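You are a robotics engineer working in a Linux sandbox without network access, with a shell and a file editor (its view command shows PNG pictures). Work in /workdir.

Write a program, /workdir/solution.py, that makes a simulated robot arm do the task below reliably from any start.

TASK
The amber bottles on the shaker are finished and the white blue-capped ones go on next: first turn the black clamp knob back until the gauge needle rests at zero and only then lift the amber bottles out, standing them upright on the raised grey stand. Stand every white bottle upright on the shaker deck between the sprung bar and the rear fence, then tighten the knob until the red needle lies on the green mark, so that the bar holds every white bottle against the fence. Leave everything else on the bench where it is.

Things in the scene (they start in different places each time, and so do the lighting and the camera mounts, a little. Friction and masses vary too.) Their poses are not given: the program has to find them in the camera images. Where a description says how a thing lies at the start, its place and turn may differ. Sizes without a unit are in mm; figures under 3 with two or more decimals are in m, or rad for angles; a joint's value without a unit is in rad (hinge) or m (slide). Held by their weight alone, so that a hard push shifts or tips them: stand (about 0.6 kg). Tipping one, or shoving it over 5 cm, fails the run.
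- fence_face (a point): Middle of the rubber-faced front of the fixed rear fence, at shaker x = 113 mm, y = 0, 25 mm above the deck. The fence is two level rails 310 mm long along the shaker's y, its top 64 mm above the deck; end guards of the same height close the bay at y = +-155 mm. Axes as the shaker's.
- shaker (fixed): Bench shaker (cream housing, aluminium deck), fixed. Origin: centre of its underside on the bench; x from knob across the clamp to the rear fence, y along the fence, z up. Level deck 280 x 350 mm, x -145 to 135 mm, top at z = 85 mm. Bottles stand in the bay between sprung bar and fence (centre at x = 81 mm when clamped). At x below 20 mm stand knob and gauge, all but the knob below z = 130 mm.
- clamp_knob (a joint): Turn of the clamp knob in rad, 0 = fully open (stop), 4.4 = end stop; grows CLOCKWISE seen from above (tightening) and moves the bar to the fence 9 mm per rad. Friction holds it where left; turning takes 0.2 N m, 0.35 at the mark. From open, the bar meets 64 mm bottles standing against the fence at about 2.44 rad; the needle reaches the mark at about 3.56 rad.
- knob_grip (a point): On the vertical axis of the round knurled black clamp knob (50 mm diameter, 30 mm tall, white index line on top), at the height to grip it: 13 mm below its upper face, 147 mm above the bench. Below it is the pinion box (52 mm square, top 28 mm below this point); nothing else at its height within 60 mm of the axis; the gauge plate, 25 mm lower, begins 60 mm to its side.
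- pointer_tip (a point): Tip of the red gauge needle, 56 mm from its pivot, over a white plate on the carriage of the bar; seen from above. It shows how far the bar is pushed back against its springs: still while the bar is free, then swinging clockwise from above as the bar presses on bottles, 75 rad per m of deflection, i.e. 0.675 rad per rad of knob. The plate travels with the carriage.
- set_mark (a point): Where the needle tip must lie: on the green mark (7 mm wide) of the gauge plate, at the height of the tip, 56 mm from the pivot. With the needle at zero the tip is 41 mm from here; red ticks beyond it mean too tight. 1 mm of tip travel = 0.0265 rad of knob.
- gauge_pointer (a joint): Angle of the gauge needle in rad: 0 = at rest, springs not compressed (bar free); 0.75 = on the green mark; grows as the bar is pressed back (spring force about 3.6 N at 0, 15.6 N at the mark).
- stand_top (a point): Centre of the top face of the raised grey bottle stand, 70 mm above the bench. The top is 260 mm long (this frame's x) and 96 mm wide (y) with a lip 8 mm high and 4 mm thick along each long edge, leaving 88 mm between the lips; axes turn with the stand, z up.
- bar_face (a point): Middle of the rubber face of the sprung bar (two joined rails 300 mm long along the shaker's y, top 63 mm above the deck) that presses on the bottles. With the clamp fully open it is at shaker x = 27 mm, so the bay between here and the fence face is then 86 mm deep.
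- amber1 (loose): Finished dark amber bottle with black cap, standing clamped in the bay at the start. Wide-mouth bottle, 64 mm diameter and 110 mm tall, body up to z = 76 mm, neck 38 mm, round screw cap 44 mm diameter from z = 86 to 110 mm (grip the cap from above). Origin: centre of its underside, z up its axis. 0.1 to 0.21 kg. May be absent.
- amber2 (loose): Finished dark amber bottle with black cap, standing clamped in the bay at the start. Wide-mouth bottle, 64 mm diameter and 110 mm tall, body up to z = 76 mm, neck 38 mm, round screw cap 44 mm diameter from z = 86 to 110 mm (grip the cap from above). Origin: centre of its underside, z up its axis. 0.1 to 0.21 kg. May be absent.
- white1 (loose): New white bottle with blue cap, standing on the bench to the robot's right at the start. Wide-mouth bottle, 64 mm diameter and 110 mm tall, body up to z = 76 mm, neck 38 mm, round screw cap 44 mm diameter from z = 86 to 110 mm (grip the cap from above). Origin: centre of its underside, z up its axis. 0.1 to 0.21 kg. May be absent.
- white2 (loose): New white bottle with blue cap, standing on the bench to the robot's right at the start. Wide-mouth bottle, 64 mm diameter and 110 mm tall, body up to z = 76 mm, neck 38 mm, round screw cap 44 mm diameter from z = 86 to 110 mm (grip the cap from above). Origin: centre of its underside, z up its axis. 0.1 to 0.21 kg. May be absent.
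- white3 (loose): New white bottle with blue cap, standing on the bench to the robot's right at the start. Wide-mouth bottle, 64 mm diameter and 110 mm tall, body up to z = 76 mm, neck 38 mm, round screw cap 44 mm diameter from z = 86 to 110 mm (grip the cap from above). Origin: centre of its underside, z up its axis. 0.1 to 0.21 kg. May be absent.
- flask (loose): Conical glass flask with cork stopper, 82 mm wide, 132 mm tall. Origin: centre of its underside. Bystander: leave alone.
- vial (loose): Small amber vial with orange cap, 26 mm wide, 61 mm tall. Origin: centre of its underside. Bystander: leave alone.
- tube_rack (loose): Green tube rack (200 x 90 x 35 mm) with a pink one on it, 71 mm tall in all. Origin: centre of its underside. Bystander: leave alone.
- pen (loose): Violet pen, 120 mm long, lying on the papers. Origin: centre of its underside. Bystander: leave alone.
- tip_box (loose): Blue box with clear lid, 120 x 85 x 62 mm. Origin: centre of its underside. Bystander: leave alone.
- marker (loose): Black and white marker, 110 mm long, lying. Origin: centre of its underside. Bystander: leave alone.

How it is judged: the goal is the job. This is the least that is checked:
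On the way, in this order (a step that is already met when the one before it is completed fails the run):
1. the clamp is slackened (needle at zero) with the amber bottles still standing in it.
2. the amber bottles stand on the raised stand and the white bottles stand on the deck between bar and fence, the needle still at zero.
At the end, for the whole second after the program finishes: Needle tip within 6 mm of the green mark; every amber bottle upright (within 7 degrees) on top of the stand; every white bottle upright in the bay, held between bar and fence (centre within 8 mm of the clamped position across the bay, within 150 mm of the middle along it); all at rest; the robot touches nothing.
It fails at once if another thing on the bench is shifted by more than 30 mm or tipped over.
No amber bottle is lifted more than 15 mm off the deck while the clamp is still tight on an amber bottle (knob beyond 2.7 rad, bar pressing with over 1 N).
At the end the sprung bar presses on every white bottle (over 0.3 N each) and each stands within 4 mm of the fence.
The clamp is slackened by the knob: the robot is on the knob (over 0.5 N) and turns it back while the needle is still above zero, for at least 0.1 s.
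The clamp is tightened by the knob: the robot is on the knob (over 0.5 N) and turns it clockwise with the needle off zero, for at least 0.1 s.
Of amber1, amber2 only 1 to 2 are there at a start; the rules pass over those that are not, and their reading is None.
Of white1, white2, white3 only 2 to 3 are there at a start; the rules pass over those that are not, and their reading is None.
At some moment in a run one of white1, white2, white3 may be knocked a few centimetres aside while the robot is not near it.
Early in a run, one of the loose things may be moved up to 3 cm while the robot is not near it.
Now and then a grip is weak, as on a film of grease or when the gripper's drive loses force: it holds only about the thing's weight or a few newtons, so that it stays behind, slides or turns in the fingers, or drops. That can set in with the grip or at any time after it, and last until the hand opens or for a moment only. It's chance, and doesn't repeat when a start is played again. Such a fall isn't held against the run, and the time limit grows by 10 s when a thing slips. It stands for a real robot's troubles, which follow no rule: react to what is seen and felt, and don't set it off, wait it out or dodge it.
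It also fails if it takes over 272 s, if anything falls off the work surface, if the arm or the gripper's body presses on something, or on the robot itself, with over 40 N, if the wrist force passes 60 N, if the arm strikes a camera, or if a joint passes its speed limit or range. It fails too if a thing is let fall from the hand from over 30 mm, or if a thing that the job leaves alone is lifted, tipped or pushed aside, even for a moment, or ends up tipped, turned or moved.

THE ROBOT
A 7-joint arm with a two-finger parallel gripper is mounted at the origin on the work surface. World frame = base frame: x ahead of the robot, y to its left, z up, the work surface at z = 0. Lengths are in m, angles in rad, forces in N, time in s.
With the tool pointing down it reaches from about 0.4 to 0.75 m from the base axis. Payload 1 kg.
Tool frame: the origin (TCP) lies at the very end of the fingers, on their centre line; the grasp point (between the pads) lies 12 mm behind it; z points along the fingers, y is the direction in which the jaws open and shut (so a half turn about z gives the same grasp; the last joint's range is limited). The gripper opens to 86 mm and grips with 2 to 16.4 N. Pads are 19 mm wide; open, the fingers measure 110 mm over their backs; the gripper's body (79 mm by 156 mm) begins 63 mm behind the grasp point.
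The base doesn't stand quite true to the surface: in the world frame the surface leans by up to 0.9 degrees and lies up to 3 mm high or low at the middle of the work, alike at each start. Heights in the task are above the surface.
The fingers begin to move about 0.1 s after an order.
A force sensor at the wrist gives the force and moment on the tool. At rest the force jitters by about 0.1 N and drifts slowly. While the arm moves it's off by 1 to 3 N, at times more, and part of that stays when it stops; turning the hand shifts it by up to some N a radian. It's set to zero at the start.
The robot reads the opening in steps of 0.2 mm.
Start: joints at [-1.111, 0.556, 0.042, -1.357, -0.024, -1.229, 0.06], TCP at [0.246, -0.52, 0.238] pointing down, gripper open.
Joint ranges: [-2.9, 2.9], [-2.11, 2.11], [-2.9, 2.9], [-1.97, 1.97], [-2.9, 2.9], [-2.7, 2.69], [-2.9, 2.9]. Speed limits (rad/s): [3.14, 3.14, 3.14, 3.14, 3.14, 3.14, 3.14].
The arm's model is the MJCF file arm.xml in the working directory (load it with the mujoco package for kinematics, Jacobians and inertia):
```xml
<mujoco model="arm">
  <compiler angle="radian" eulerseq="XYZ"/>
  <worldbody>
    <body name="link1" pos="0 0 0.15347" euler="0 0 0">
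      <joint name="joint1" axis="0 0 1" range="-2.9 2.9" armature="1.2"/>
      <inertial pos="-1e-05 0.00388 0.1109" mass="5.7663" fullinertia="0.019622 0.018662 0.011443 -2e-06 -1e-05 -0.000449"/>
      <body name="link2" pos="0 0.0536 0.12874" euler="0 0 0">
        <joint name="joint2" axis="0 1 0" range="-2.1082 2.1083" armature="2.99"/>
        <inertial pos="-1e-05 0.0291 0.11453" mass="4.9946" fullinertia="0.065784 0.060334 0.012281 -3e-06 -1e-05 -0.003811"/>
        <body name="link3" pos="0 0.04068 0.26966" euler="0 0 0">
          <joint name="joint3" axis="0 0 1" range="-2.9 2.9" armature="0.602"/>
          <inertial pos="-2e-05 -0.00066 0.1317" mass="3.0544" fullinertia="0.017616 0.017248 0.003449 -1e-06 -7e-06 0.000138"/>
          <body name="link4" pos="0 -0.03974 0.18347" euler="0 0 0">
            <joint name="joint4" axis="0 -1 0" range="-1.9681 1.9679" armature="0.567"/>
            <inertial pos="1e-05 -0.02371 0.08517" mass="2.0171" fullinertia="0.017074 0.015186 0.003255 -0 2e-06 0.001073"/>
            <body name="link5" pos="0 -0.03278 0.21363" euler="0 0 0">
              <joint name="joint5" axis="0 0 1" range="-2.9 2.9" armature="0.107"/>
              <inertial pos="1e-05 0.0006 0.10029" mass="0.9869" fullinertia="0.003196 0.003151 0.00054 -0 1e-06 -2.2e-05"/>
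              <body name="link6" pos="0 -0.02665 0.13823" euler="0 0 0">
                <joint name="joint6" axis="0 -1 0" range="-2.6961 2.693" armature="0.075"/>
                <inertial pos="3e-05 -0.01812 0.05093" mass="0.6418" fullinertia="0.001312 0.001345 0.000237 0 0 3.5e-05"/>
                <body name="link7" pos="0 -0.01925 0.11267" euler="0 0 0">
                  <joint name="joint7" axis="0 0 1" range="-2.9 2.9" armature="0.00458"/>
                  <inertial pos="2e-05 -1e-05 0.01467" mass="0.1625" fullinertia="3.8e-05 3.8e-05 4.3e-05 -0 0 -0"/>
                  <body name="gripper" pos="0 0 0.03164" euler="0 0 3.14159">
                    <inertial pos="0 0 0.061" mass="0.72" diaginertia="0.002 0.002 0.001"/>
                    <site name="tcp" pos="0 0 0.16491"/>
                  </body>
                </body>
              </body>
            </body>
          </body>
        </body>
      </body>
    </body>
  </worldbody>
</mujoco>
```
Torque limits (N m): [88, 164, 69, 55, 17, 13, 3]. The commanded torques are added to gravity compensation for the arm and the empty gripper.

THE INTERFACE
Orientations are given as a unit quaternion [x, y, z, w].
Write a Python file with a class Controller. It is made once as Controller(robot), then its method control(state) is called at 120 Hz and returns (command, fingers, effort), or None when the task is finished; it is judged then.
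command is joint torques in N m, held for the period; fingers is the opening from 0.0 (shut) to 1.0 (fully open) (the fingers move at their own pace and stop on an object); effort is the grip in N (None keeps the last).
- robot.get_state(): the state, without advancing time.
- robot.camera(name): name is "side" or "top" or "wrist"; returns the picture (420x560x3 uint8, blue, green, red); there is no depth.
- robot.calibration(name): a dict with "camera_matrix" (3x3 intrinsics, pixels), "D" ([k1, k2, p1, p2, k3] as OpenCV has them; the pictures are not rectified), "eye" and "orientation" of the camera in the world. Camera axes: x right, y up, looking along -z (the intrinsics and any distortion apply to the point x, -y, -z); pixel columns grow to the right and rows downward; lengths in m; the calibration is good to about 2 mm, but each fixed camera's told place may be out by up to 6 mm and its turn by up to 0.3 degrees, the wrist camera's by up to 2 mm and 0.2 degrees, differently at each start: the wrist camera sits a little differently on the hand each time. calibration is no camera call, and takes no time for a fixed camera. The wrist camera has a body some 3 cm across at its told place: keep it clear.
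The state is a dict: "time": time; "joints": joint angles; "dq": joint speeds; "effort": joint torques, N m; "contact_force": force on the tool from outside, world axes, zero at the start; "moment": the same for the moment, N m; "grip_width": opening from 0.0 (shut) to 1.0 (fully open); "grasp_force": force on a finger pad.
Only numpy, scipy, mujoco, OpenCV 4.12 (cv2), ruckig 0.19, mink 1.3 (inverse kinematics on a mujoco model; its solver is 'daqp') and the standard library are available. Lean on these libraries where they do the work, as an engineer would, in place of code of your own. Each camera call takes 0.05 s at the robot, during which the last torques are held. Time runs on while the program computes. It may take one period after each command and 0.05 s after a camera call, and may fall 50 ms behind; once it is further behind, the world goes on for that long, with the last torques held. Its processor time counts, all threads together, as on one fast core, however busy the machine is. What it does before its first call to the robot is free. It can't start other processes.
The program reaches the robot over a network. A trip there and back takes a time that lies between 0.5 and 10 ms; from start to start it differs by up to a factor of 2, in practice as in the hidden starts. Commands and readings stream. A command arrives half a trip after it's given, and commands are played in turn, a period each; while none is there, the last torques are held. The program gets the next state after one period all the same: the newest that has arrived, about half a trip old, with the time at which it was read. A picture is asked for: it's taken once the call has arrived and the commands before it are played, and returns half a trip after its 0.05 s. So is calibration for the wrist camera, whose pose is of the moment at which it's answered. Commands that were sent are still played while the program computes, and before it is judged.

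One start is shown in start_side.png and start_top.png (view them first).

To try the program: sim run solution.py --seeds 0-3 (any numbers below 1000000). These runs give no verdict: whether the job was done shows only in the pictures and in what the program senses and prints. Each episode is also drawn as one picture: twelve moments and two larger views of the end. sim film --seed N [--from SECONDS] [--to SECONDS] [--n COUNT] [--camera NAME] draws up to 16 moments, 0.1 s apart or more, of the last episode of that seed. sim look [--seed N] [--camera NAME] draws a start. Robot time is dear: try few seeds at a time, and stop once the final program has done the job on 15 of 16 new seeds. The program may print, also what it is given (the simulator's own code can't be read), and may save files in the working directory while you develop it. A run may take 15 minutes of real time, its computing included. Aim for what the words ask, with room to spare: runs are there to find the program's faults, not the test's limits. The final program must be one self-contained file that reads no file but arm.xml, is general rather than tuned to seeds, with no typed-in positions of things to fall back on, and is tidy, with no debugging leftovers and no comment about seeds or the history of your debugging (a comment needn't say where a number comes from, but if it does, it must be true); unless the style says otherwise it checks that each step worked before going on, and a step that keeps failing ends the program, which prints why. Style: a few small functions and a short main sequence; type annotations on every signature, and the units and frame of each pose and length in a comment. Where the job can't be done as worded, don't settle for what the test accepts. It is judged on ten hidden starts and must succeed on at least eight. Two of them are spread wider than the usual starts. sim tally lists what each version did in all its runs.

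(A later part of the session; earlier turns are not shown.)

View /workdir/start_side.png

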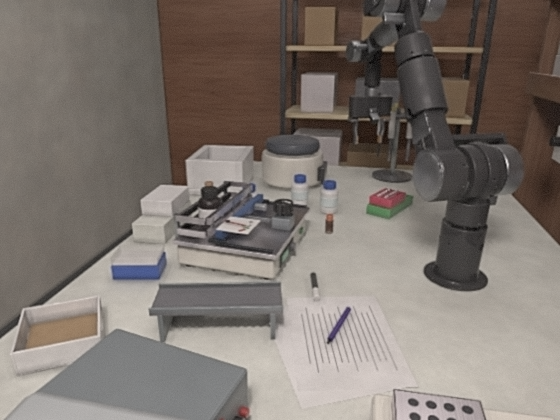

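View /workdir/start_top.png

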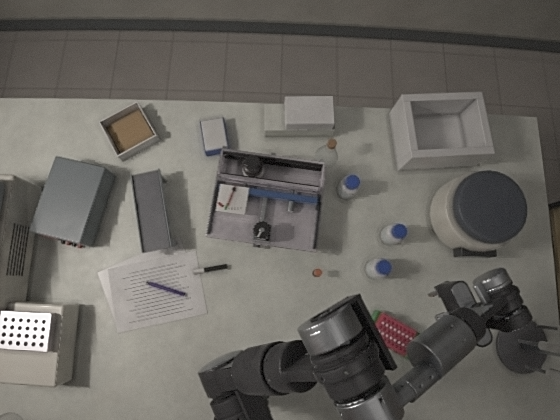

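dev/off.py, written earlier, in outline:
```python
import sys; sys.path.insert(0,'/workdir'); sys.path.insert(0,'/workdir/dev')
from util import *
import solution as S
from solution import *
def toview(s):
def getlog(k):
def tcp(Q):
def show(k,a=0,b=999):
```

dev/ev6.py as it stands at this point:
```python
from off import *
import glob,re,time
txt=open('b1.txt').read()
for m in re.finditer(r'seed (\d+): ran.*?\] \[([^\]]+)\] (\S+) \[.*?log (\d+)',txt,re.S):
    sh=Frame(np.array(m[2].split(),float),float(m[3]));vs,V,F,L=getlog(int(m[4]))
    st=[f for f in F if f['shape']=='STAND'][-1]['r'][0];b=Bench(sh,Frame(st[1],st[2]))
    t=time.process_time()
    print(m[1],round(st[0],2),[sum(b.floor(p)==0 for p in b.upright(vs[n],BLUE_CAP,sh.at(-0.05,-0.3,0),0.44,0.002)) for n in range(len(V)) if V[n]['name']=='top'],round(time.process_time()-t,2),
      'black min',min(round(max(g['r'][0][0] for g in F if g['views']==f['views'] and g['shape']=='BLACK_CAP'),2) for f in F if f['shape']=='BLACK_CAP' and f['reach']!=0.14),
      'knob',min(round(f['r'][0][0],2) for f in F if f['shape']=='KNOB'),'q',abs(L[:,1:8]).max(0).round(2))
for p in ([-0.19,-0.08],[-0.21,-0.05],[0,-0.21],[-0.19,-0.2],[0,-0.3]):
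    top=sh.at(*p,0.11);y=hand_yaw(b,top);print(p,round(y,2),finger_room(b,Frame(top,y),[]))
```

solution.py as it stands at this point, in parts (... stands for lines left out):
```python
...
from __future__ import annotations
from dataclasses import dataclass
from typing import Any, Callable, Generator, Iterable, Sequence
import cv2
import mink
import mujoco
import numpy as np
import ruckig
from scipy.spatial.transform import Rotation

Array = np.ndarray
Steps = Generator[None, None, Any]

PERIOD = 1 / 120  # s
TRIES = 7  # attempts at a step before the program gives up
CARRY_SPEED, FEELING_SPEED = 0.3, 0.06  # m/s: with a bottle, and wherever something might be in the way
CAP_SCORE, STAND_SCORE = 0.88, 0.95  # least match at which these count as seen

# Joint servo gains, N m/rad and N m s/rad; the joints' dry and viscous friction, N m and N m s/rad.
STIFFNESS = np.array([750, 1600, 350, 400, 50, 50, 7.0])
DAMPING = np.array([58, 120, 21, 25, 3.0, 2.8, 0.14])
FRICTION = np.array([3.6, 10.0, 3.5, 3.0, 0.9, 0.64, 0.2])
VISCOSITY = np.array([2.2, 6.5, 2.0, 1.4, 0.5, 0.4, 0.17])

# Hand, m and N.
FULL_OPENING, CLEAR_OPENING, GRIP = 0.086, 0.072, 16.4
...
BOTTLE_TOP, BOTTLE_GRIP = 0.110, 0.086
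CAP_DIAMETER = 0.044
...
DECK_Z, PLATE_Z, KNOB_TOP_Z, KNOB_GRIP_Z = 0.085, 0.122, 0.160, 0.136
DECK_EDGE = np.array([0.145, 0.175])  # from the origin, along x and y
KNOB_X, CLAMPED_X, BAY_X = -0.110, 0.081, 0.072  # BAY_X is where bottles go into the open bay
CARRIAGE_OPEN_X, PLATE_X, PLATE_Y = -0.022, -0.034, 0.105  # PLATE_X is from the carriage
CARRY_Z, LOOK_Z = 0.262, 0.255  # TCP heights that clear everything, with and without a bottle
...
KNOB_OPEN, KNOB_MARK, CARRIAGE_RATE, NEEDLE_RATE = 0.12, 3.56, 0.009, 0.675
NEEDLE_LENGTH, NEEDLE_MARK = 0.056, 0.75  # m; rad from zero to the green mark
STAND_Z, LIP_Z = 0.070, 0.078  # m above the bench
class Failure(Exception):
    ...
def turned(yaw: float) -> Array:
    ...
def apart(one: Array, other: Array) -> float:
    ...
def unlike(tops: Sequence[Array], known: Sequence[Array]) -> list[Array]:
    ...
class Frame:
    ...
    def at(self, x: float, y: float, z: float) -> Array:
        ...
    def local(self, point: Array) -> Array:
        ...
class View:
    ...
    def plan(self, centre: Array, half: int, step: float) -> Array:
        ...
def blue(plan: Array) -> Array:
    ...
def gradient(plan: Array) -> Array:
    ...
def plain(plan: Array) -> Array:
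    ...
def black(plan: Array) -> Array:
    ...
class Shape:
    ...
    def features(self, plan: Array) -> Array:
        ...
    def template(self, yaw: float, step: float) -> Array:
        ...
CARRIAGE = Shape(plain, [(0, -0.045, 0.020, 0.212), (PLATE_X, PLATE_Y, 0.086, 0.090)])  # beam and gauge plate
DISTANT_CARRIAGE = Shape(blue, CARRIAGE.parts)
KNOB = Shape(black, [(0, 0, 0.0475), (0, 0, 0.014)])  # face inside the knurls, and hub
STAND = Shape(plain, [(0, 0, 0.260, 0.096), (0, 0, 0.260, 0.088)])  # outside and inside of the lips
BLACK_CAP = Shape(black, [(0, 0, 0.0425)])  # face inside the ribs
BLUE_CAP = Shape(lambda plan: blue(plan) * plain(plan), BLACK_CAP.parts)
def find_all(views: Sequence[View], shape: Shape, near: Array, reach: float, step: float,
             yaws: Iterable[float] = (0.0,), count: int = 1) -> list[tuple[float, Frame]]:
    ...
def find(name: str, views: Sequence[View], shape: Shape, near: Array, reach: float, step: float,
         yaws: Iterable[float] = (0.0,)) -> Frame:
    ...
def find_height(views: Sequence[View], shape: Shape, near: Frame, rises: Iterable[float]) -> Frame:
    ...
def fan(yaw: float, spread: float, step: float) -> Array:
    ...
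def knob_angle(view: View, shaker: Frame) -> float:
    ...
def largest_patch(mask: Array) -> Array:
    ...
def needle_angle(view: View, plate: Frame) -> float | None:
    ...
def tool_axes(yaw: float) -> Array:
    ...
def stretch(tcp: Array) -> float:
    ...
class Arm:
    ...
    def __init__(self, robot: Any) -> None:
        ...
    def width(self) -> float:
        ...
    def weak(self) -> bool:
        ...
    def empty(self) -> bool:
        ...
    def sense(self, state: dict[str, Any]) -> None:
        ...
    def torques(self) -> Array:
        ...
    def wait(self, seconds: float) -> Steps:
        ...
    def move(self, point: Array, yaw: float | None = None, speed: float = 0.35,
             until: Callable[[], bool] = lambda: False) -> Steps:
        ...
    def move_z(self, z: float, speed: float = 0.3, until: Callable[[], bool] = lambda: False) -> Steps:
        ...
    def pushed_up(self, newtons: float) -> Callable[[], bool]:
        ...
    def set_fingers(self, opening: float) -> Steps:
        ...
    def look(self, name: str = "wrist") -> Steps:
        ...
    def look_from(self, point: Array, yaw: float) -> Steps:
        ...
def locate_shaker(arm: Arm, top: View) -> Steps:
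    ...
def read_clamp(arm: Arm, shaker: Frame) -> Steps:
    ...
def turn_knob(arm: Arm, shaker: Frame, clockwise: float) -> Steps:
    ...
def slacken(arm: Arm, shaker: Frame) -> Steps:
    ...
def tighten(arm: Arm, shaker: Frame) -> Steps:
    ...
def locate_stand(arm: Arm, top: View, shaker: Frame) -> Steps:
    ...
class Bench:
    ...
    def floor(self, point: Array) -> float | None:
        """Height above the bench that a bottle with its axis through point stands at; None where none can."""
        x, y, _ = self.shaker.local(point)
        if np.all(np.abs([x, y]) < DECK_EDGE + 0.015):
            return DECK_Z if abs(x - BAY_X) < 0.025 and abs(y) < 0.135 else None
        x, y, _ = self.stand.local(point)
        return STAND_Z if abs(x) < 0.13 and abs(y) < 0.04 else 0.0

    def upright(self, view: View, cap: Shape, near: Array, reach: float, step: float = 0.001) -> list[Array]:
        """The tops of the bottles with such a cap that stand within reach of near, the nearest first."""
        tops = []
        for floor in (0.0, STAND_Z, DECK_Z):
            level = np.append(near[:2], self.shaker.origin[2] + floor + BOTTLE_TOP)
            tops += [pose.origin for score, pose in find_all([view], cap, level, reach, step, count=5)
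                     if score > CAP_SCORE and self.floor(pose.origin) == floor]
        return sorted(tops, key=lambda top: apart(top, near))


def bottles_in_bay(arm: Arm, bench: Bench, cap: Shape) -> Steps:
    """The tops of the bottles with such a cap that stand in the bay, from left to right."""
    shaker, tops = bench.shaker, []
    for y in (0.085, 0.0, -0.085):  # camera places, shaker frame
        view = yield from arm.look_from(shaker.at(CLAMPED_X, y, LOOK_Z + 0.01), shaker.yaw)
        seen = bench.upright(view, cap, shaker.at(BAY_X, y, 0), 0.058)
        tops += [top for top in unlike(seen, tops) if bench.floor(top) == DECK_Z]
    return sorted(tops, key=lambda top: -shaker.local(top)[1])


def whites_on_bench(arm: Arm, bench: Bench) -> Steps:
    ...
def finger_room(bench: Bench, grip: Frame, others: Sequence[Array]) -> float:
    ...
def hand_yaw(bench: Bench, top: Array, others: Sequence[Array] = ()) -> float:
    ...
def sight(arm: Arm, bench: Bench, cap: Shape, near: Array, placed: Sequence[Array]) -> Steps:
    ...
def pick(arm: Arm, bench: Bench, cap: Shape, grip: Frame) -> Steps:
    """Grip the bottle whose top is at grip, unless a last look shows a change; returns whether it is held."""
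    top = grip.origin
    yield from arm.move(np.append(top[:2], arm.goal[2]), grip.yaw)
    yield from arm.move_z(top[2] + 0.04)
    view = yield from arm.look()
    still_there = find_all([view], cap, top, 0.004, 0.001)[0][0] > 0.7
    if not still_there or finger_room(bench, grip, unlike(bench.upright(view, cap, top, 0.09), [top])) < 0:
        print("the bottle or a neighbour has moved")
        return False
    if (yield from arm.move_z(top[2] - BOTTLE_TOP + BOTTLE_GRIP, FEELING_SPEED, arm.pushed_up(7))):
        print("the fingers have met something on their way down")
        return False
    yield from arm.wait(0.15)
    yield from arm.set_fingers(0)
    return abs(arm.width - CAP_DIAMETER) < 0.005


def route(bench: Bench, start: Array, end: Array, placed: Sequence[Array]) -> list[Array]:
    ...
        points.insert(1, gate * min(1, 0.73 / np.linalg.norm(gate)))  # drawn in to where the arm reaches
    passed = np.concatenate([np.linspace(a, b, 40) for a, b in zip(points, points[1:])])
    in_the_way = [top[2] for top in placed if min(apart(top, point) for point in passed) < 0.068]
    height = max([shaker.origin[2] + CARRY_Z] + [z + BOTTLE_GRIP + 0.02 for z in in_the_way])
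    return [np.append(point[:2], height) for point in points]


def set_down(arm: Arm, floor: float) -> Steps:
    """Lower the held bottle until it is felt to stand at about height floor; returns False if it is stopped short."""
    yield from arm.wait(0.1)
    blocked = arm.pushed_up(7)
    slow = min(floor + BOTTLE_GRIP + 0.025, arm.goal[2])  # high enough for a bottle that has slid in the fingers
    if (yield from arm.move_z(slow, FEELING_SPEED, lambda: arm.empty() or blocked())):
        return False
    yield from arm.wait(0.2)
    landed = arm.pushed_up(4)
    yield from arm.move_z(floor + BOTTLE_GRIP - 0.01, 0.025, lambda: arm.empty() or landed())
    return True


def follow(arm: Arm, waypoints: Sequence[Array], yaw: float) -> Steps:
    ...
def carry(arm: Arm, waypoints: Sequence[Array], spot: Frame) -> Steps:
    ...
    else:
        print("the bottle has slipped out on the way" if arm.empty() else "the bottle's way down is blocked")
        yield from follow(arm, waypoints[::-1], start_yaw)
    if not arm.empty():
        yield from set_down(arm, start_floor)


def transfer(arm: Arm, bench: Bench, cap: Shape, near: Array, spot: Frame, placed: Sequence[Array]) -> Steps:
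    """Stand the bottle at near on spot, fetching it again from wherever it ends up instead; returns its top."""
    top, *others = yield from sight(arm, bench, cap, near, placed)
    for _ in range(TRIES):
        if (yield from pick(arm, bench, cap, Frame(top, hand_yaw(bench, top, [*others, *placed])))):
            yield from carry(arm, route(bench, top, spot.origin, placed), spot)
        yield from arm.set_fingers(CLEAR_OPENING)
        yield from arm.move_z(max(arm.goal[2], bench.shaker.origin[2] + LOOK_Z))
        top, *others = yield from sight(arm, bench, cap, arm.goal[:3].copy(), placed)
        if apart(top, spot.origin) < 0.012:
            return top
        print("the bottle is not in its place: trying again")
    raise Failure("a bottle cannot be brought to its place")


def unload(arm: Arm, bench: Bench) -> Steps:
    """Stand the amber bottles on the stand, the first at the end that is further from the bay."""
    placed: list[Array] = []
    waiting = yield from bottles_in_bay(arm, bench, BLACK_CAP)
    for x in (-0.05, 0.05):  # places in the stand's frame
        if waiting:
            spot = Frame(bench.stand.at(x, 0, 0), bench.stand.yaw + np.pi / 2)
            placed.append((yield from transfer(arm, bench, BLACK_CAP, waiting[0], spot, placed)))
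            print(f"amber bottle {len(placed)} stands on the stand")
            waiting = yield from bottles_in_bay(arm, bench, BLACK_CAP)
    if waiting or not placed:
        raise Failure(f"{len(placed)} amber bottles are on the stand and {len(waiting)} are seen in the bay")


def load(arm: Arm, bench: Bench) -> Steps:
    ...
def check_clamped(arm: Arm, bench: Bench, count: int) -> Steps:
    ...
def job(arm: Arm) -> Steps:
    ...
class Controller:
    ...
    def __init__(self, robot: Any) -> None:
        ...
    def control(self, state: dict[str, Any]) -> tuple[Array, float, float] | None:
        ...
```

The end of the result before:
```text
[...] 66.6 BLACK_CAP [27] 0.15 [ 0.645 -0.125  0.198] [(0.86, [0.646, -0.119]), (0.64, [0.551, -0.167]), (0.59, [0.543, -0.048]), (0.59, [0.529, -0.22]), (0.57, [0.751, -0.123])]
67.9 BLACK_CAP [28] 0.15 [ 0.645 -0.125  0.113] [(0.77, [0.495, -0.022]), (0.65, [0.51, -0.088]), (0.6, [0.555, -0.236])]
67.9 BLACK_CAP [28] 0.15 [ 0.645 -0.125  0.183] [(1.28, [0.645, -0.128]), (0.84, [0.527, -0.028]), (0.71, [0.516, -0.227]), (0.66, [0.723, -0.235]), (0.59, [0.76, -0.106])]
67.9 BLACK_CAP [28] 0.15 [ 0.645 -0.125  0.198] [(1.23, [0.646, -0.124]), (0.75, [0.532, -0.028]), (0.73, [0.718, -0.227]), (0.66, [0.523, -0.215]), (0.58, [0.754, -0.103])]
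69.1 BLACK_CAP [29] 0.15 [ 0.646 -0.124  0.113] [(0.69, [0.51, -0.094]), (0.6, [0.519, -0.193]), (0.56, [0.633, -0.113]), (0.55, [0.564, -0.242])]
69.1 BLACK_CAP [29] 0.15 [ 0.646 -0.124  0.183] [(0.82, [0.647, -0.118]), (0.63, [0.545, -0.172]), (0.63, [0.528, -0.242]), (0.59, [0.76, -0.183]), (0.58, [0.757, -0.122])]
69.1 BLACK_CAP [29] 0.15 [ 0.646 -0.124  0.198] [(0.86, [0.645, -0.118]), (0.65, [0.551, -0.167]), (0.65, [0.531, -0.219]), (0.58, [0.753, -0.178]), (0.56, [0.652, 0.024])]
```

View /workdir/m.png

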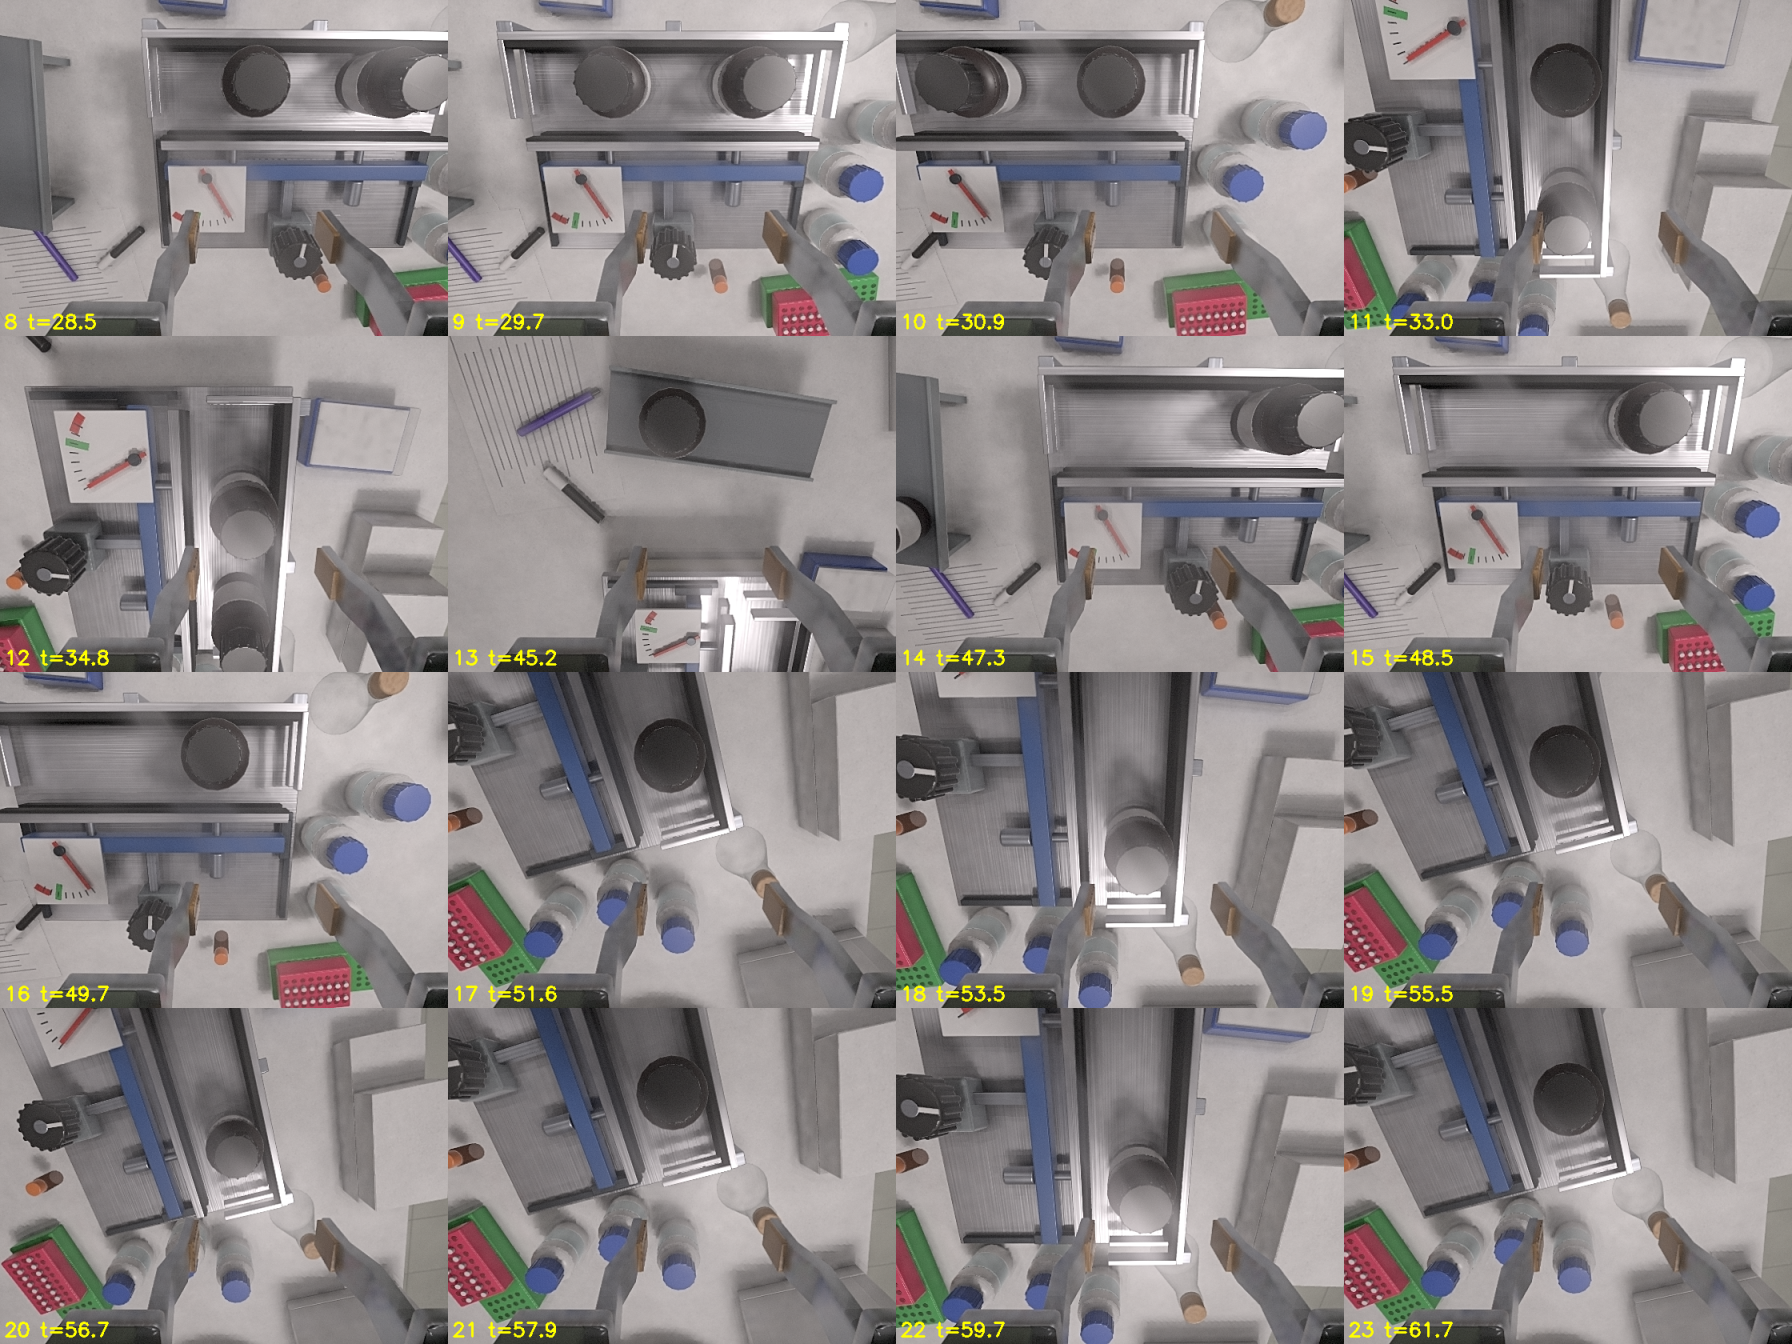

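```bash
cd /workdir; python - <<'E'
s=open('solution.py').read()
def rep(a,b):
    global s
    assert s.count(a)==1,a
    s=s.replace(a,b)
rep("CAP_SCORE, STAND_SCORE = 0.88, 0.95  # least match at which these count as seen\n",
    "CAP_SCORE, STAND_SCORE = 0.88, 0.95  # least match at which these count as seen\nCLEAR_SCORE = 1.1  # match at which a cap's place needs no second opinion\n")
rep("    def upright(self, view: View, cap: Shape, near: Array, reach: float, step: float = 0.001) -> list[Array]:",
    "    def upright(self, view: View, cap: Shape, near: Array, reach: float, step: float = 0.001,\n                least: float = CAP_SCORE) -> list[Array]:")
rep("if score > CAP_SCORE and","if score > least and")
rep("shaker.at(BAY_X, y, 0), 0.058)","shaker.at(BAY_X, y, 0), 0.13)  # wide enough that two looks cover each place")
a=s.index("def sight"); b=s.index("def pick")
s=s[:a]+'''def sight(arm: Arm, bench: Bench, cap: Shape, near: Array, skip: Sequence[Array]) -> Steps:
    """The tops of the bottles around near, other than those in skip; the first is the closest, seen from above.

    Glare or shadow can hide a cap, so each look is from another side: the hand is turned back by
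    turn rad and the camera put ahead m along the tool's x, which also widens the view.
    """
    for least in (CLEAR_SCORE, CAP_SCORE):
        for turn, ahead in ((0.0, 0.0), (0.0, 0.05), (1.6, 0.0), (1.6, 0.05)):
            yaw = hand_yaw(bench, near) - turn
            eye = Frame(np.append(near[:2], bench.shaker.origin[2]), yaw).at(ahead, 0, LOOK_Z + 0.6 * ahead)
            view = yield from arm.look_from(eye, yaw)
            tops = unlike(bench.upright(view, cap, near, 0.15, least=least), skip)
            if tops and apart(tops[0], eye) < 0.06:
                return tops
            near = tops[0] if tops else near
    raise Failure("a bottle is no longer to be seen standing upright")


'''+s[b:]
rep("""    view = yield from arm.look()
    still_there = find_all([view], cap, top, 0.004, 0.001)[0][0] > 0.7
    if not still_there or finger_room(bench, grip, unlike(bench.upright(view, cap, top, 0.09), [top])) < 0:
""","""    seen = bench.upright((yield from arm.look()), cap, top, 0.09)
    shifted = any(0.008 < apart(other, top) < 0.055 for other in seen)  # too close to be another bottle
    if shifted or finger_room(bench, grip, unlike(seen, [top])) < 0:
""")
a=s.index("def transfer"); b=s.index("def unload")
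t=s[a:b].replace("placed","skip").replace('''returns its top."""''','''returns its top.

    The bottles whose tops are in skip are left where they stand.
    """''')
s=s[:a]+t+s[b:]
a=s.index("def route"); b=s.index("def set_down")
s=s[:a]+s[a:b].replace("placed","standing")+s[b:]
rep("BLACK_CAP, waiting[0], spot, placed)))","BLACK_CAP, waiting[0], spot, placed + waiting[1:])))")
open('solution.py','w').write(s)
E
awk 'length>120' solution.py; cd dev; cat > ev8.py <<'E'
from off import *
import re,sys
txt=''.join(open(f).read() for f in ('b1.txt','b2.txt','b3.txt','b4.txt'));M={}
for m in re.finditer(r'seed (\d+): ran.*?\] \[([^\]]+)\] (\S+) \[.*?log (\d+)',txt,re.S): M[m[4]]=m
hover=shift=0
for k,m in M.items():
    sh=Frame(np.array(m[2].split(),float),float(m[3]));vs,V,F,L=getlog(int(k))
    st=[f for f in F if f['shape']=='STAND'][-1]['r'][0];b=Bench(sh,Frame(st[1],st[2]));done=set();bay=[]
    for f in F:
        n=f['views'][0]
        if 'CAP' not in f['shape'] or n in done or f['reach']==0.004: continue
        done.add(n);cap=getattr(S,f['shape'])
        if f['reach']==0.09:
            hover+=1;d=[apart(o,f['near']) for o in b.upright(vs[n],cap,f['near'],0.09)]
            if any(0.008<x<0.055 for x in d) or not d: print('  hover',m[1],n,f['shape'],np.round(d,3))
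        if f['reach']==0.058: bay.append((f['shape'][:4],[(1000*sh.local(o)[:2]).round().astype(int).tolist() for o in b.upright(vs[n],cap,f['near'],0.13) if b.floor(o)==DECK_Z]))
    if bay: print(m[1],[x[1] for x in bay])
print(hover)
E
python ev8.py
```

```text
100 [[], [[81, -91]], [[82, -91]], [], [], [], [[82, 103], [81, -5]], [[82, -6], [81, -98], [81, 104]], [[83, -99], [81, -6]]]
107 [[], [[80, -96]], [[79, -95]], [], [], [], [[82, 102], [80, 1]], [[81, 1], [81, 102]], [[80, 0]]]
28 [[[80, 47]], [[81, 48], [81, -100]], [[81, -100], [83, 46]], [], [[81, -100]], [[82, -100]], [], [], [], [[81, 103], [81, 2]], [[81, 2], [82, 102]], [[81, 2]]]
38 [[[81, 78]], [[81, 78]], [], [], [], [], [[82, 102], [81, 1]], [[81, 1], [82, 101]], [[82, 0]]]
41 [[[82, 91]], [[81, -73], [83, 91]], [[82, -72]], [], [[81, -73]], [[82, -72]], [], [], [], [[82, 103], [82, 0]], [[81, 1], [82, -103], [82, 103]], [[81, -102], [82, 0]]]
  hover 301 12 BLACK_CAP []
301 [[[82, 56]], [[82, 56], [80, -74]], [[82, -76]], [], [[80, -74]], [[82, -76]]]
52
```

```bash
cd /workdir; md5sum solution.py; sim run solution.py --seeds 301 > dev/b5.txt; cat dev/b5.txt; if grep -q '^    done' dev/b5.txt; then sim run solution.py --seeds 400-407 > dev/f5.txt; grep -v -e printed -e 'stands' -e drawn dev/f5.txt; fi
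```

```text
43aed75e3ae6577d1f69912312e58e15  solution.py
seed 301: ran (158.36 s, 6.47 s of it while the program computed)
  peaks (forces smoothed over 0.04 s; joint_speed as a share of its limit): {'wrist_N': 5.65, 'joint_speed': 0.52}
  printed:
    knob at 3.35 rad, needle at 0.61 rad
    knob at 0.21 rad, needle at 0.02 rad
    amber bottle 1 stands on the stand
    amber bottle 2 stands on the stand
    white bottle 1 stands in the bay
    white bottle 2 stands in the bay
    the grip has weakened during the lift
    the bottle is not in its place: trying again
    white bottle 3 stands in the bay
    knob at 0.24 rad, needle at 0.02 rad
    knob at 3.44 rad, needle at 0.66 rad
    knob at 3.54 rad, needle at 0.73 rad
    done
seed 301 drawn, picture: /workdir/pics/film_71_301.png
1 run
seed 400: ran (144.46 s, 6.32 s of it while the program computed)
  peaks (forces smoothed over 0.04 s; joint_speed as a share of its limit): {'wrist_N': 6.43, 'joint_speed': 0.57}
    knob at 3.58 rad, needle at 0.78 rad
    knob at 0.11 rad, needle at -0.01 rad
    knob at 0.13 rad, needle at -0.01 rad
    knob at 3.56 rad, needle at 0.75 rad
    done
seed 401: ran (142.52 s, 5.93 s of it while the program computed)
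  peaks (forces smoothed over 0.04 s; joint_speed as a share of its limit): {'wrist_N': 5.59, 'joint_speed': 0.57}
    knob at 3.50 rad, needle at 0.70 rad
    knob at 0.12 rad, needle at -0.01 rad
    knob at 0.12 rad, needle at -0.00 rad
    knob at 3.54 rad, needle at 0.75 rad
    done
seed 402: ran (105.84 s, 4.75 s of it while the program computed)
  peaks (forces smoothed over 0.04 s; joint_speed as a share of its limit): {'wrist_N': 5.28, 'joint_speed': 0.56}
    knob at 3.44 rad, needle at 0.64 rad
    knob at 0.14 rad, needle at -0.02 rad
    knob at 0.14 rad, needle at -0.02 rad
    knob at 3.53 rad, needle at 0.72 rad
    done
seed 403: ran (143.78 s, 6.32 s of it while the program computed)
  peaks (forces smoothed over 0.04 s; joint_speed as a share of its limit): {'wrist_N': 5.71, 'joint_speed': 0.57}
    knob at 3.34 rad, needle at 0.61 rad
    knob at 0.16 rad, needle at -0.01 rad
    knob at 0.13 rad, needle at -0.01 rad
    knob at 3.57 rad, needle at 0.75 rad
    done
seed 404: ran (113.07 s, 5.08 s of it while the program computed)
  peaks (forces smoothed over 0.04 s; joint_speed as a share of its limit): {'wrist_N': 5.3, 'joint_speed': 0.58}
    knob at 3.40 rad, needle at 0.61 rad
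    knob at 0.10 rad, needle at -0.00 rad
    the grip has weakened during the lift
    the bottle is not in its place: trying again
    knob at 0.10 rad, needle at -0.01 rad
    knob at 3.56 rad, needle at 0.74 rad
    done
seed 405: ran (141.83 s, 5.84 s of it while the program computed)
  peaks (forces smoothed over 0.04 s; joint_speed as a share of its limit): {'wrist_N': 5.04, 'joint_speed': 0.53}
    knob at 3.42 rad, needle at 0.62 rad
    knob at 0.16 rad, needle at 0.01 rad
    knob at 0.05 rad, needle at 0.01 rad
    knob at 3.61 rad, needle at 0.77 rad
    done
seed 406: ran (125.12 s, 5.05 s of it while the program computed)
  peaks (forces smoothed over 0.04 s; joint_speed as a share of its limit): {'wrist_N': 5.34, 'joint_speed': 0.56}
    knob at 3.49 rad, needle at 0.73 rad
    knob at 0.20 rad, needle at -0.01 rad
    knob at 0.16 rad, needle at -0.02 rad
    knob at 3.53 rad, needle at 0.74 rad
    done
seed 407: ran (124.78 s, 5.21 s of it while the program computed)
  peaks (forces smoothed over 0.04 s; joint_speed as a share of its limit): {'wrist_N': 5.71, 'joint_speed': 0.51}
    knob at 3.32 rad, needle at 0.63 rad
    knob at 0.28 rad, needle at -0.01 rad
    knob at 0.23 rad, needle at -0.01 rad
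    knob at 3.46 rad, needle at 0.72 rad
    done
8 run
```

```bash
cd /workdir; sim run solution.py --seeds 408-415 > dev/f6.txt; grep -v -e printed -e 'stands' -e drawn dev/f6.txt; md5sum solution.py; sim tally | tail -6; python -c "
import cv2,glob,numpy as np
for name,seeds in (('m',range(400,408)),('m2',range(408,416))):
    ims=[]
    for s in seeds:
        im=cv2.imread(sorted(glob.glob(f'pics/film_*_{s}.png'))[-1]);a=np.hstack([im[675:1000,:600],cv2.resize(im[760:1000,680:1060],(515,325))]);a=cv2.resize(a,None,fx=0.85,fy=0.85,interpolation=cv2.INTER_AREA);cv2.putText(a,str(s),(5,265),0,0.8,(0,255,255),2);ims.append(a)
    cv2.imwrite(name+'.png',np.vstack([np.hstack(ims[i:i+2]) for i in range(0,8,2)]))
"
```

View /workdir/m.png

View /workdir/m2.png

```text
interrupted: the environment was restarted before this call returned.
```

```text
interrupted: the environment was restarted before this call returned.
```

```text
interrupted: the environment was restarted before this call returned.
```

Call bash:
```json
{"restart": true}
```

```bash
cd /workdir; md5sum solution.py; python -c "import ast;ast.parse(open('solution.py').read());print('parses')"; grep -n -i -E 'seed|pickle|debug|todo|imwrite|open\(' solution.py; ls -la dev/f6.txt; cat dev/f6.txt | grep -v -e printed -e stands; ls pics | grep -E '_4[01][0-9]\.png'; timeout 30 sim tally | tail -6; timeout 60 python -c "
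import cv2,glob,numpy as np
ims=[]
for s in range(400,408):
    im=cv2.imread(sorted(glob.glob(f'pics/film_*_{s}.png'))[-1]);a=np.hstack([im[675:1000,:600],cv2.resize(im[760:1000,680:1060],(515,325))]);a=cv2.resize(a,None,fx=0.85,fy=0.85,interpolation=cv2.INTER_AREA);cv2.putText(a,str(s),(5,265),0,0.8,(0,255,255),2);ims.append(a)
cv2.imwrite('m.png',np.vstack([np.hstack(ims[i:i+2]) for i in range(0,8,2)]))
"
```

View /workdir/m.png

```text
43aed75e3ae6577d1f69912312e58e15  solution.py
parses
-rw-r--r-- 1 agent agent 996 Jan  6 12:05 dev/f6.txt
seed 408: ran (124.57 s, 5.39 s of it while the program computed)
  peaks (forces smoothed over 0.04 s; joint_speed as a share of its limit): {'wrist_N': 5.29, 'joint_speed': 0.51}
    knob at 3.61 rad, needle at 0.79 rad
    knob at 0.17 rad, needle at -0.01 rad
    knob at 0.17 rad, needle at -0.01 rad
    knob at 3.50 rad, needle at 0.72 rad
    done
seed 409: ran (105.09 s, 4.9 s of it while the program computed)
  peaks (forces smoothed over 0.04 s; joint_speed as a share of its limit): {'wrist_N': 5.41, 'joint_speed': 0.52}
    knob at 3.51 rad, needle at 0.68 rad
    knob at 0.11 rad, needle at -0.01 rad
    knob at 0.11 rad, needle at -0.01 rad
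    knob at 3.57 rad, needle at 0.74 rad
    done
film_79_400.png
film_79_401.png
film_79_402.png
film_79_403.png
film_79_404.png
film_79_405.png
film_79_406.png
film_79_407.png
version 9, dev/run.py: 4 runs, on seeds 28,38,41,107; peak wrist force 5 N, highest fall 0 mm, largest shift of a thing to be left alone 3 mm
version 10, dev/run_inject.py: 1 runs, on seeds 100; peak wrist force 9 N, highest fall 53 mm, largest shift of a thing to be left alone 0 mm
version 11, solution.py: 16 runs, on seeds 200-215; peak wrist force 6 N, highest fall 0 mm, largest shift of a thing to be left alone 0 mm
version 12, dev/run.py: 2 runs, on seeds 107,301; peak wrist force 5 N, highest fall 0 mm, largest shift of a thing to be left alone 0 mm
version 13, solution.py: 8 runs, on seeds 300-307; peak wrist force 7 N, highest fall 0 mm, largest shift of a thing to be left alone 0 mm
version 14, solution.py as it stands: 16 runs, on seeds 301,400-414; peak wrist force 6 N, highest fall 0 mm, largest shift of a thing to be left alone 0 mm
```

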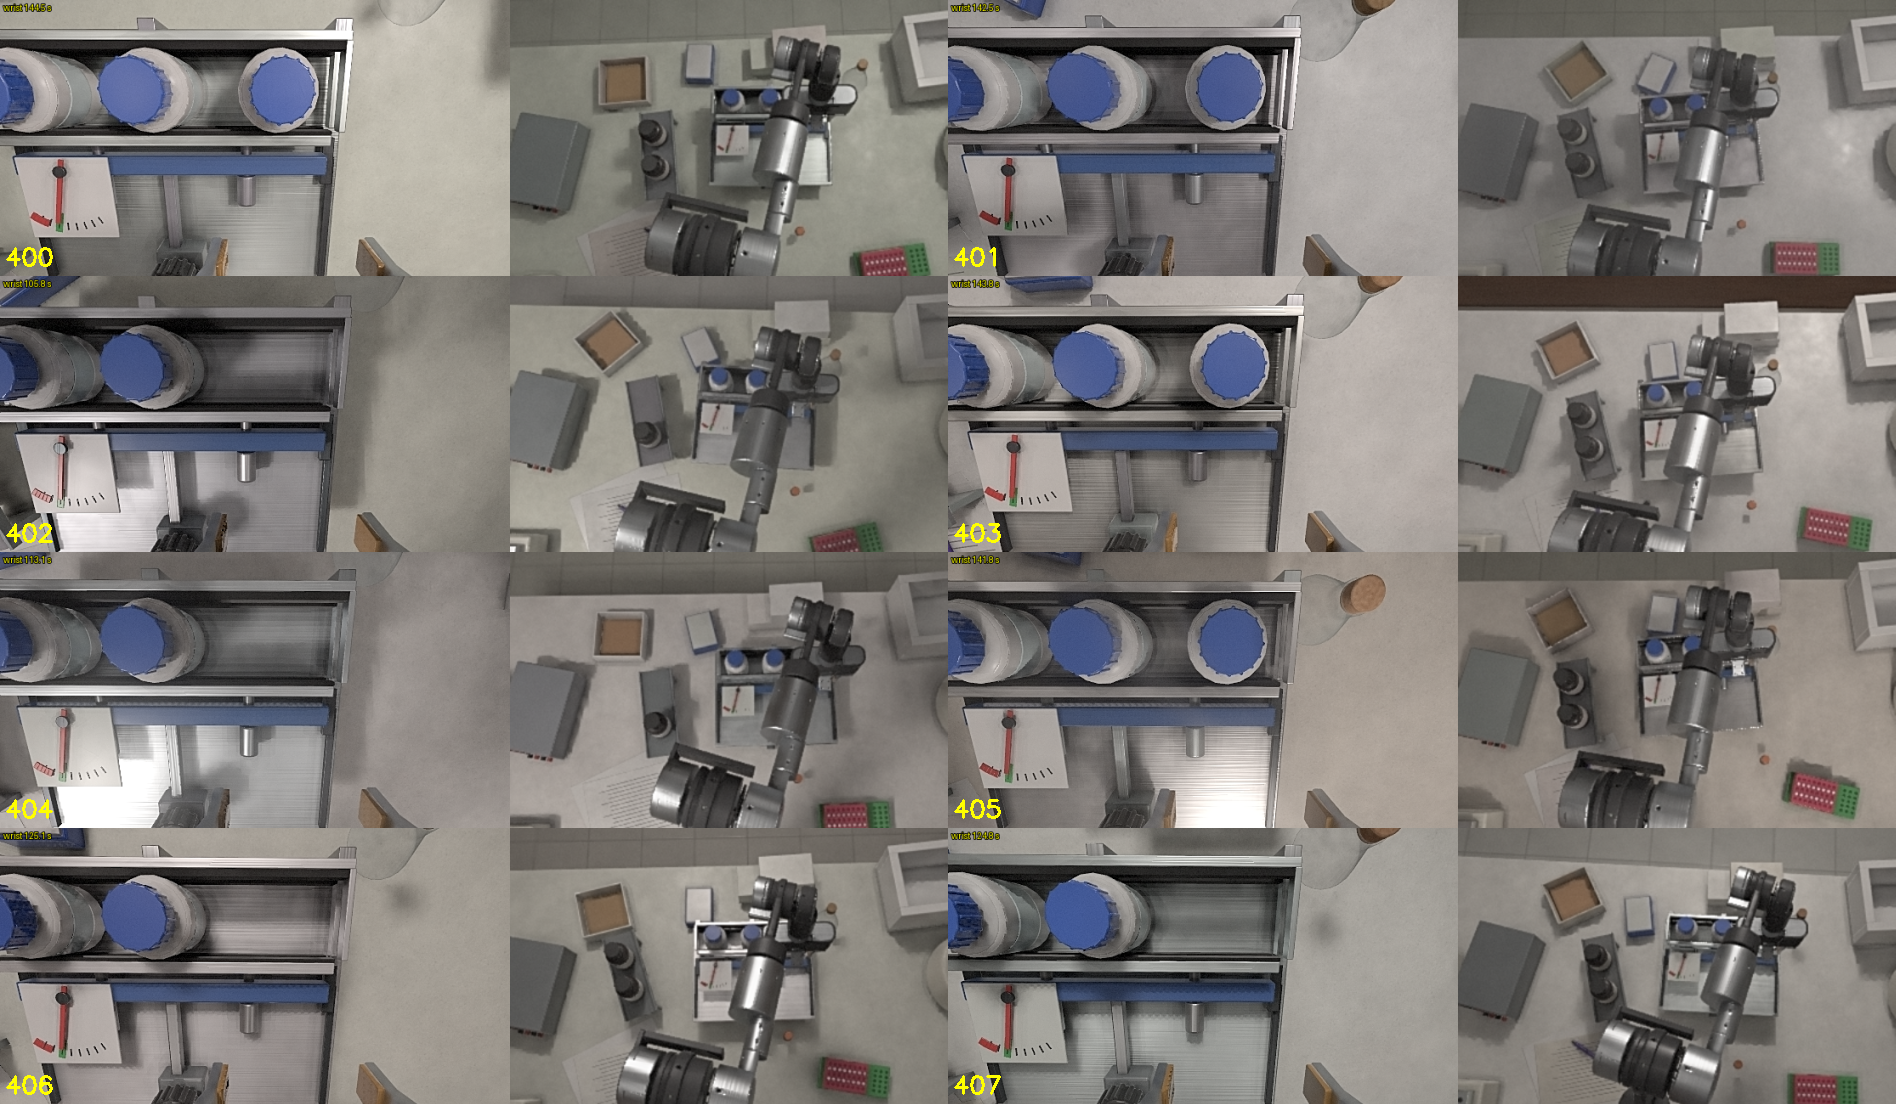

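```bash
cd /workdir; timeout 510 sim run solution.py --seeds 410-415 > dev/f7.txt 2>&1; grep -v -e printed -e stands -e drawn dev/f7.txt; timeout 20 sim tally | tail -1; timeout 20 python -c "
import cv2,glob,numpy as np
ims=[]
for s in range(408,416):
    f=sorted(glob.glob(f'pics/film_*_{s}.png'))
    if not f: continue
    im=cv2.imread(f[-1]);a=np.hstack([im[675:1000,:600],cv2.resize(im[760:1000,680:1060],(515,325))]);a=cv2.resize(a,None,fx=0.85,fy=0.85,interpolation=cv2.INTER_AREA);cv2.putText(a,str(s),(5,265),0,0.8,(0,255,255),2);ims.append(a)
ims=ims or [np.zeros((50,50,3),np.uint8)];ims+=[ims[0]*0]*(len(ims)%2)
cv2.imwrite('m2.png',np.vstack([np.hstack(ims[i:i+2]) for i in range(0,len(ims),2)]))
"
```

View /workdir/m2.png

```text
version 14, solution.py as it stands: 19 runs, on seeds 301,400-414; peak wrist force 6 N, highest fall 5 mm, largest shift of a thing to be left alone 0 mm
```

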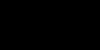

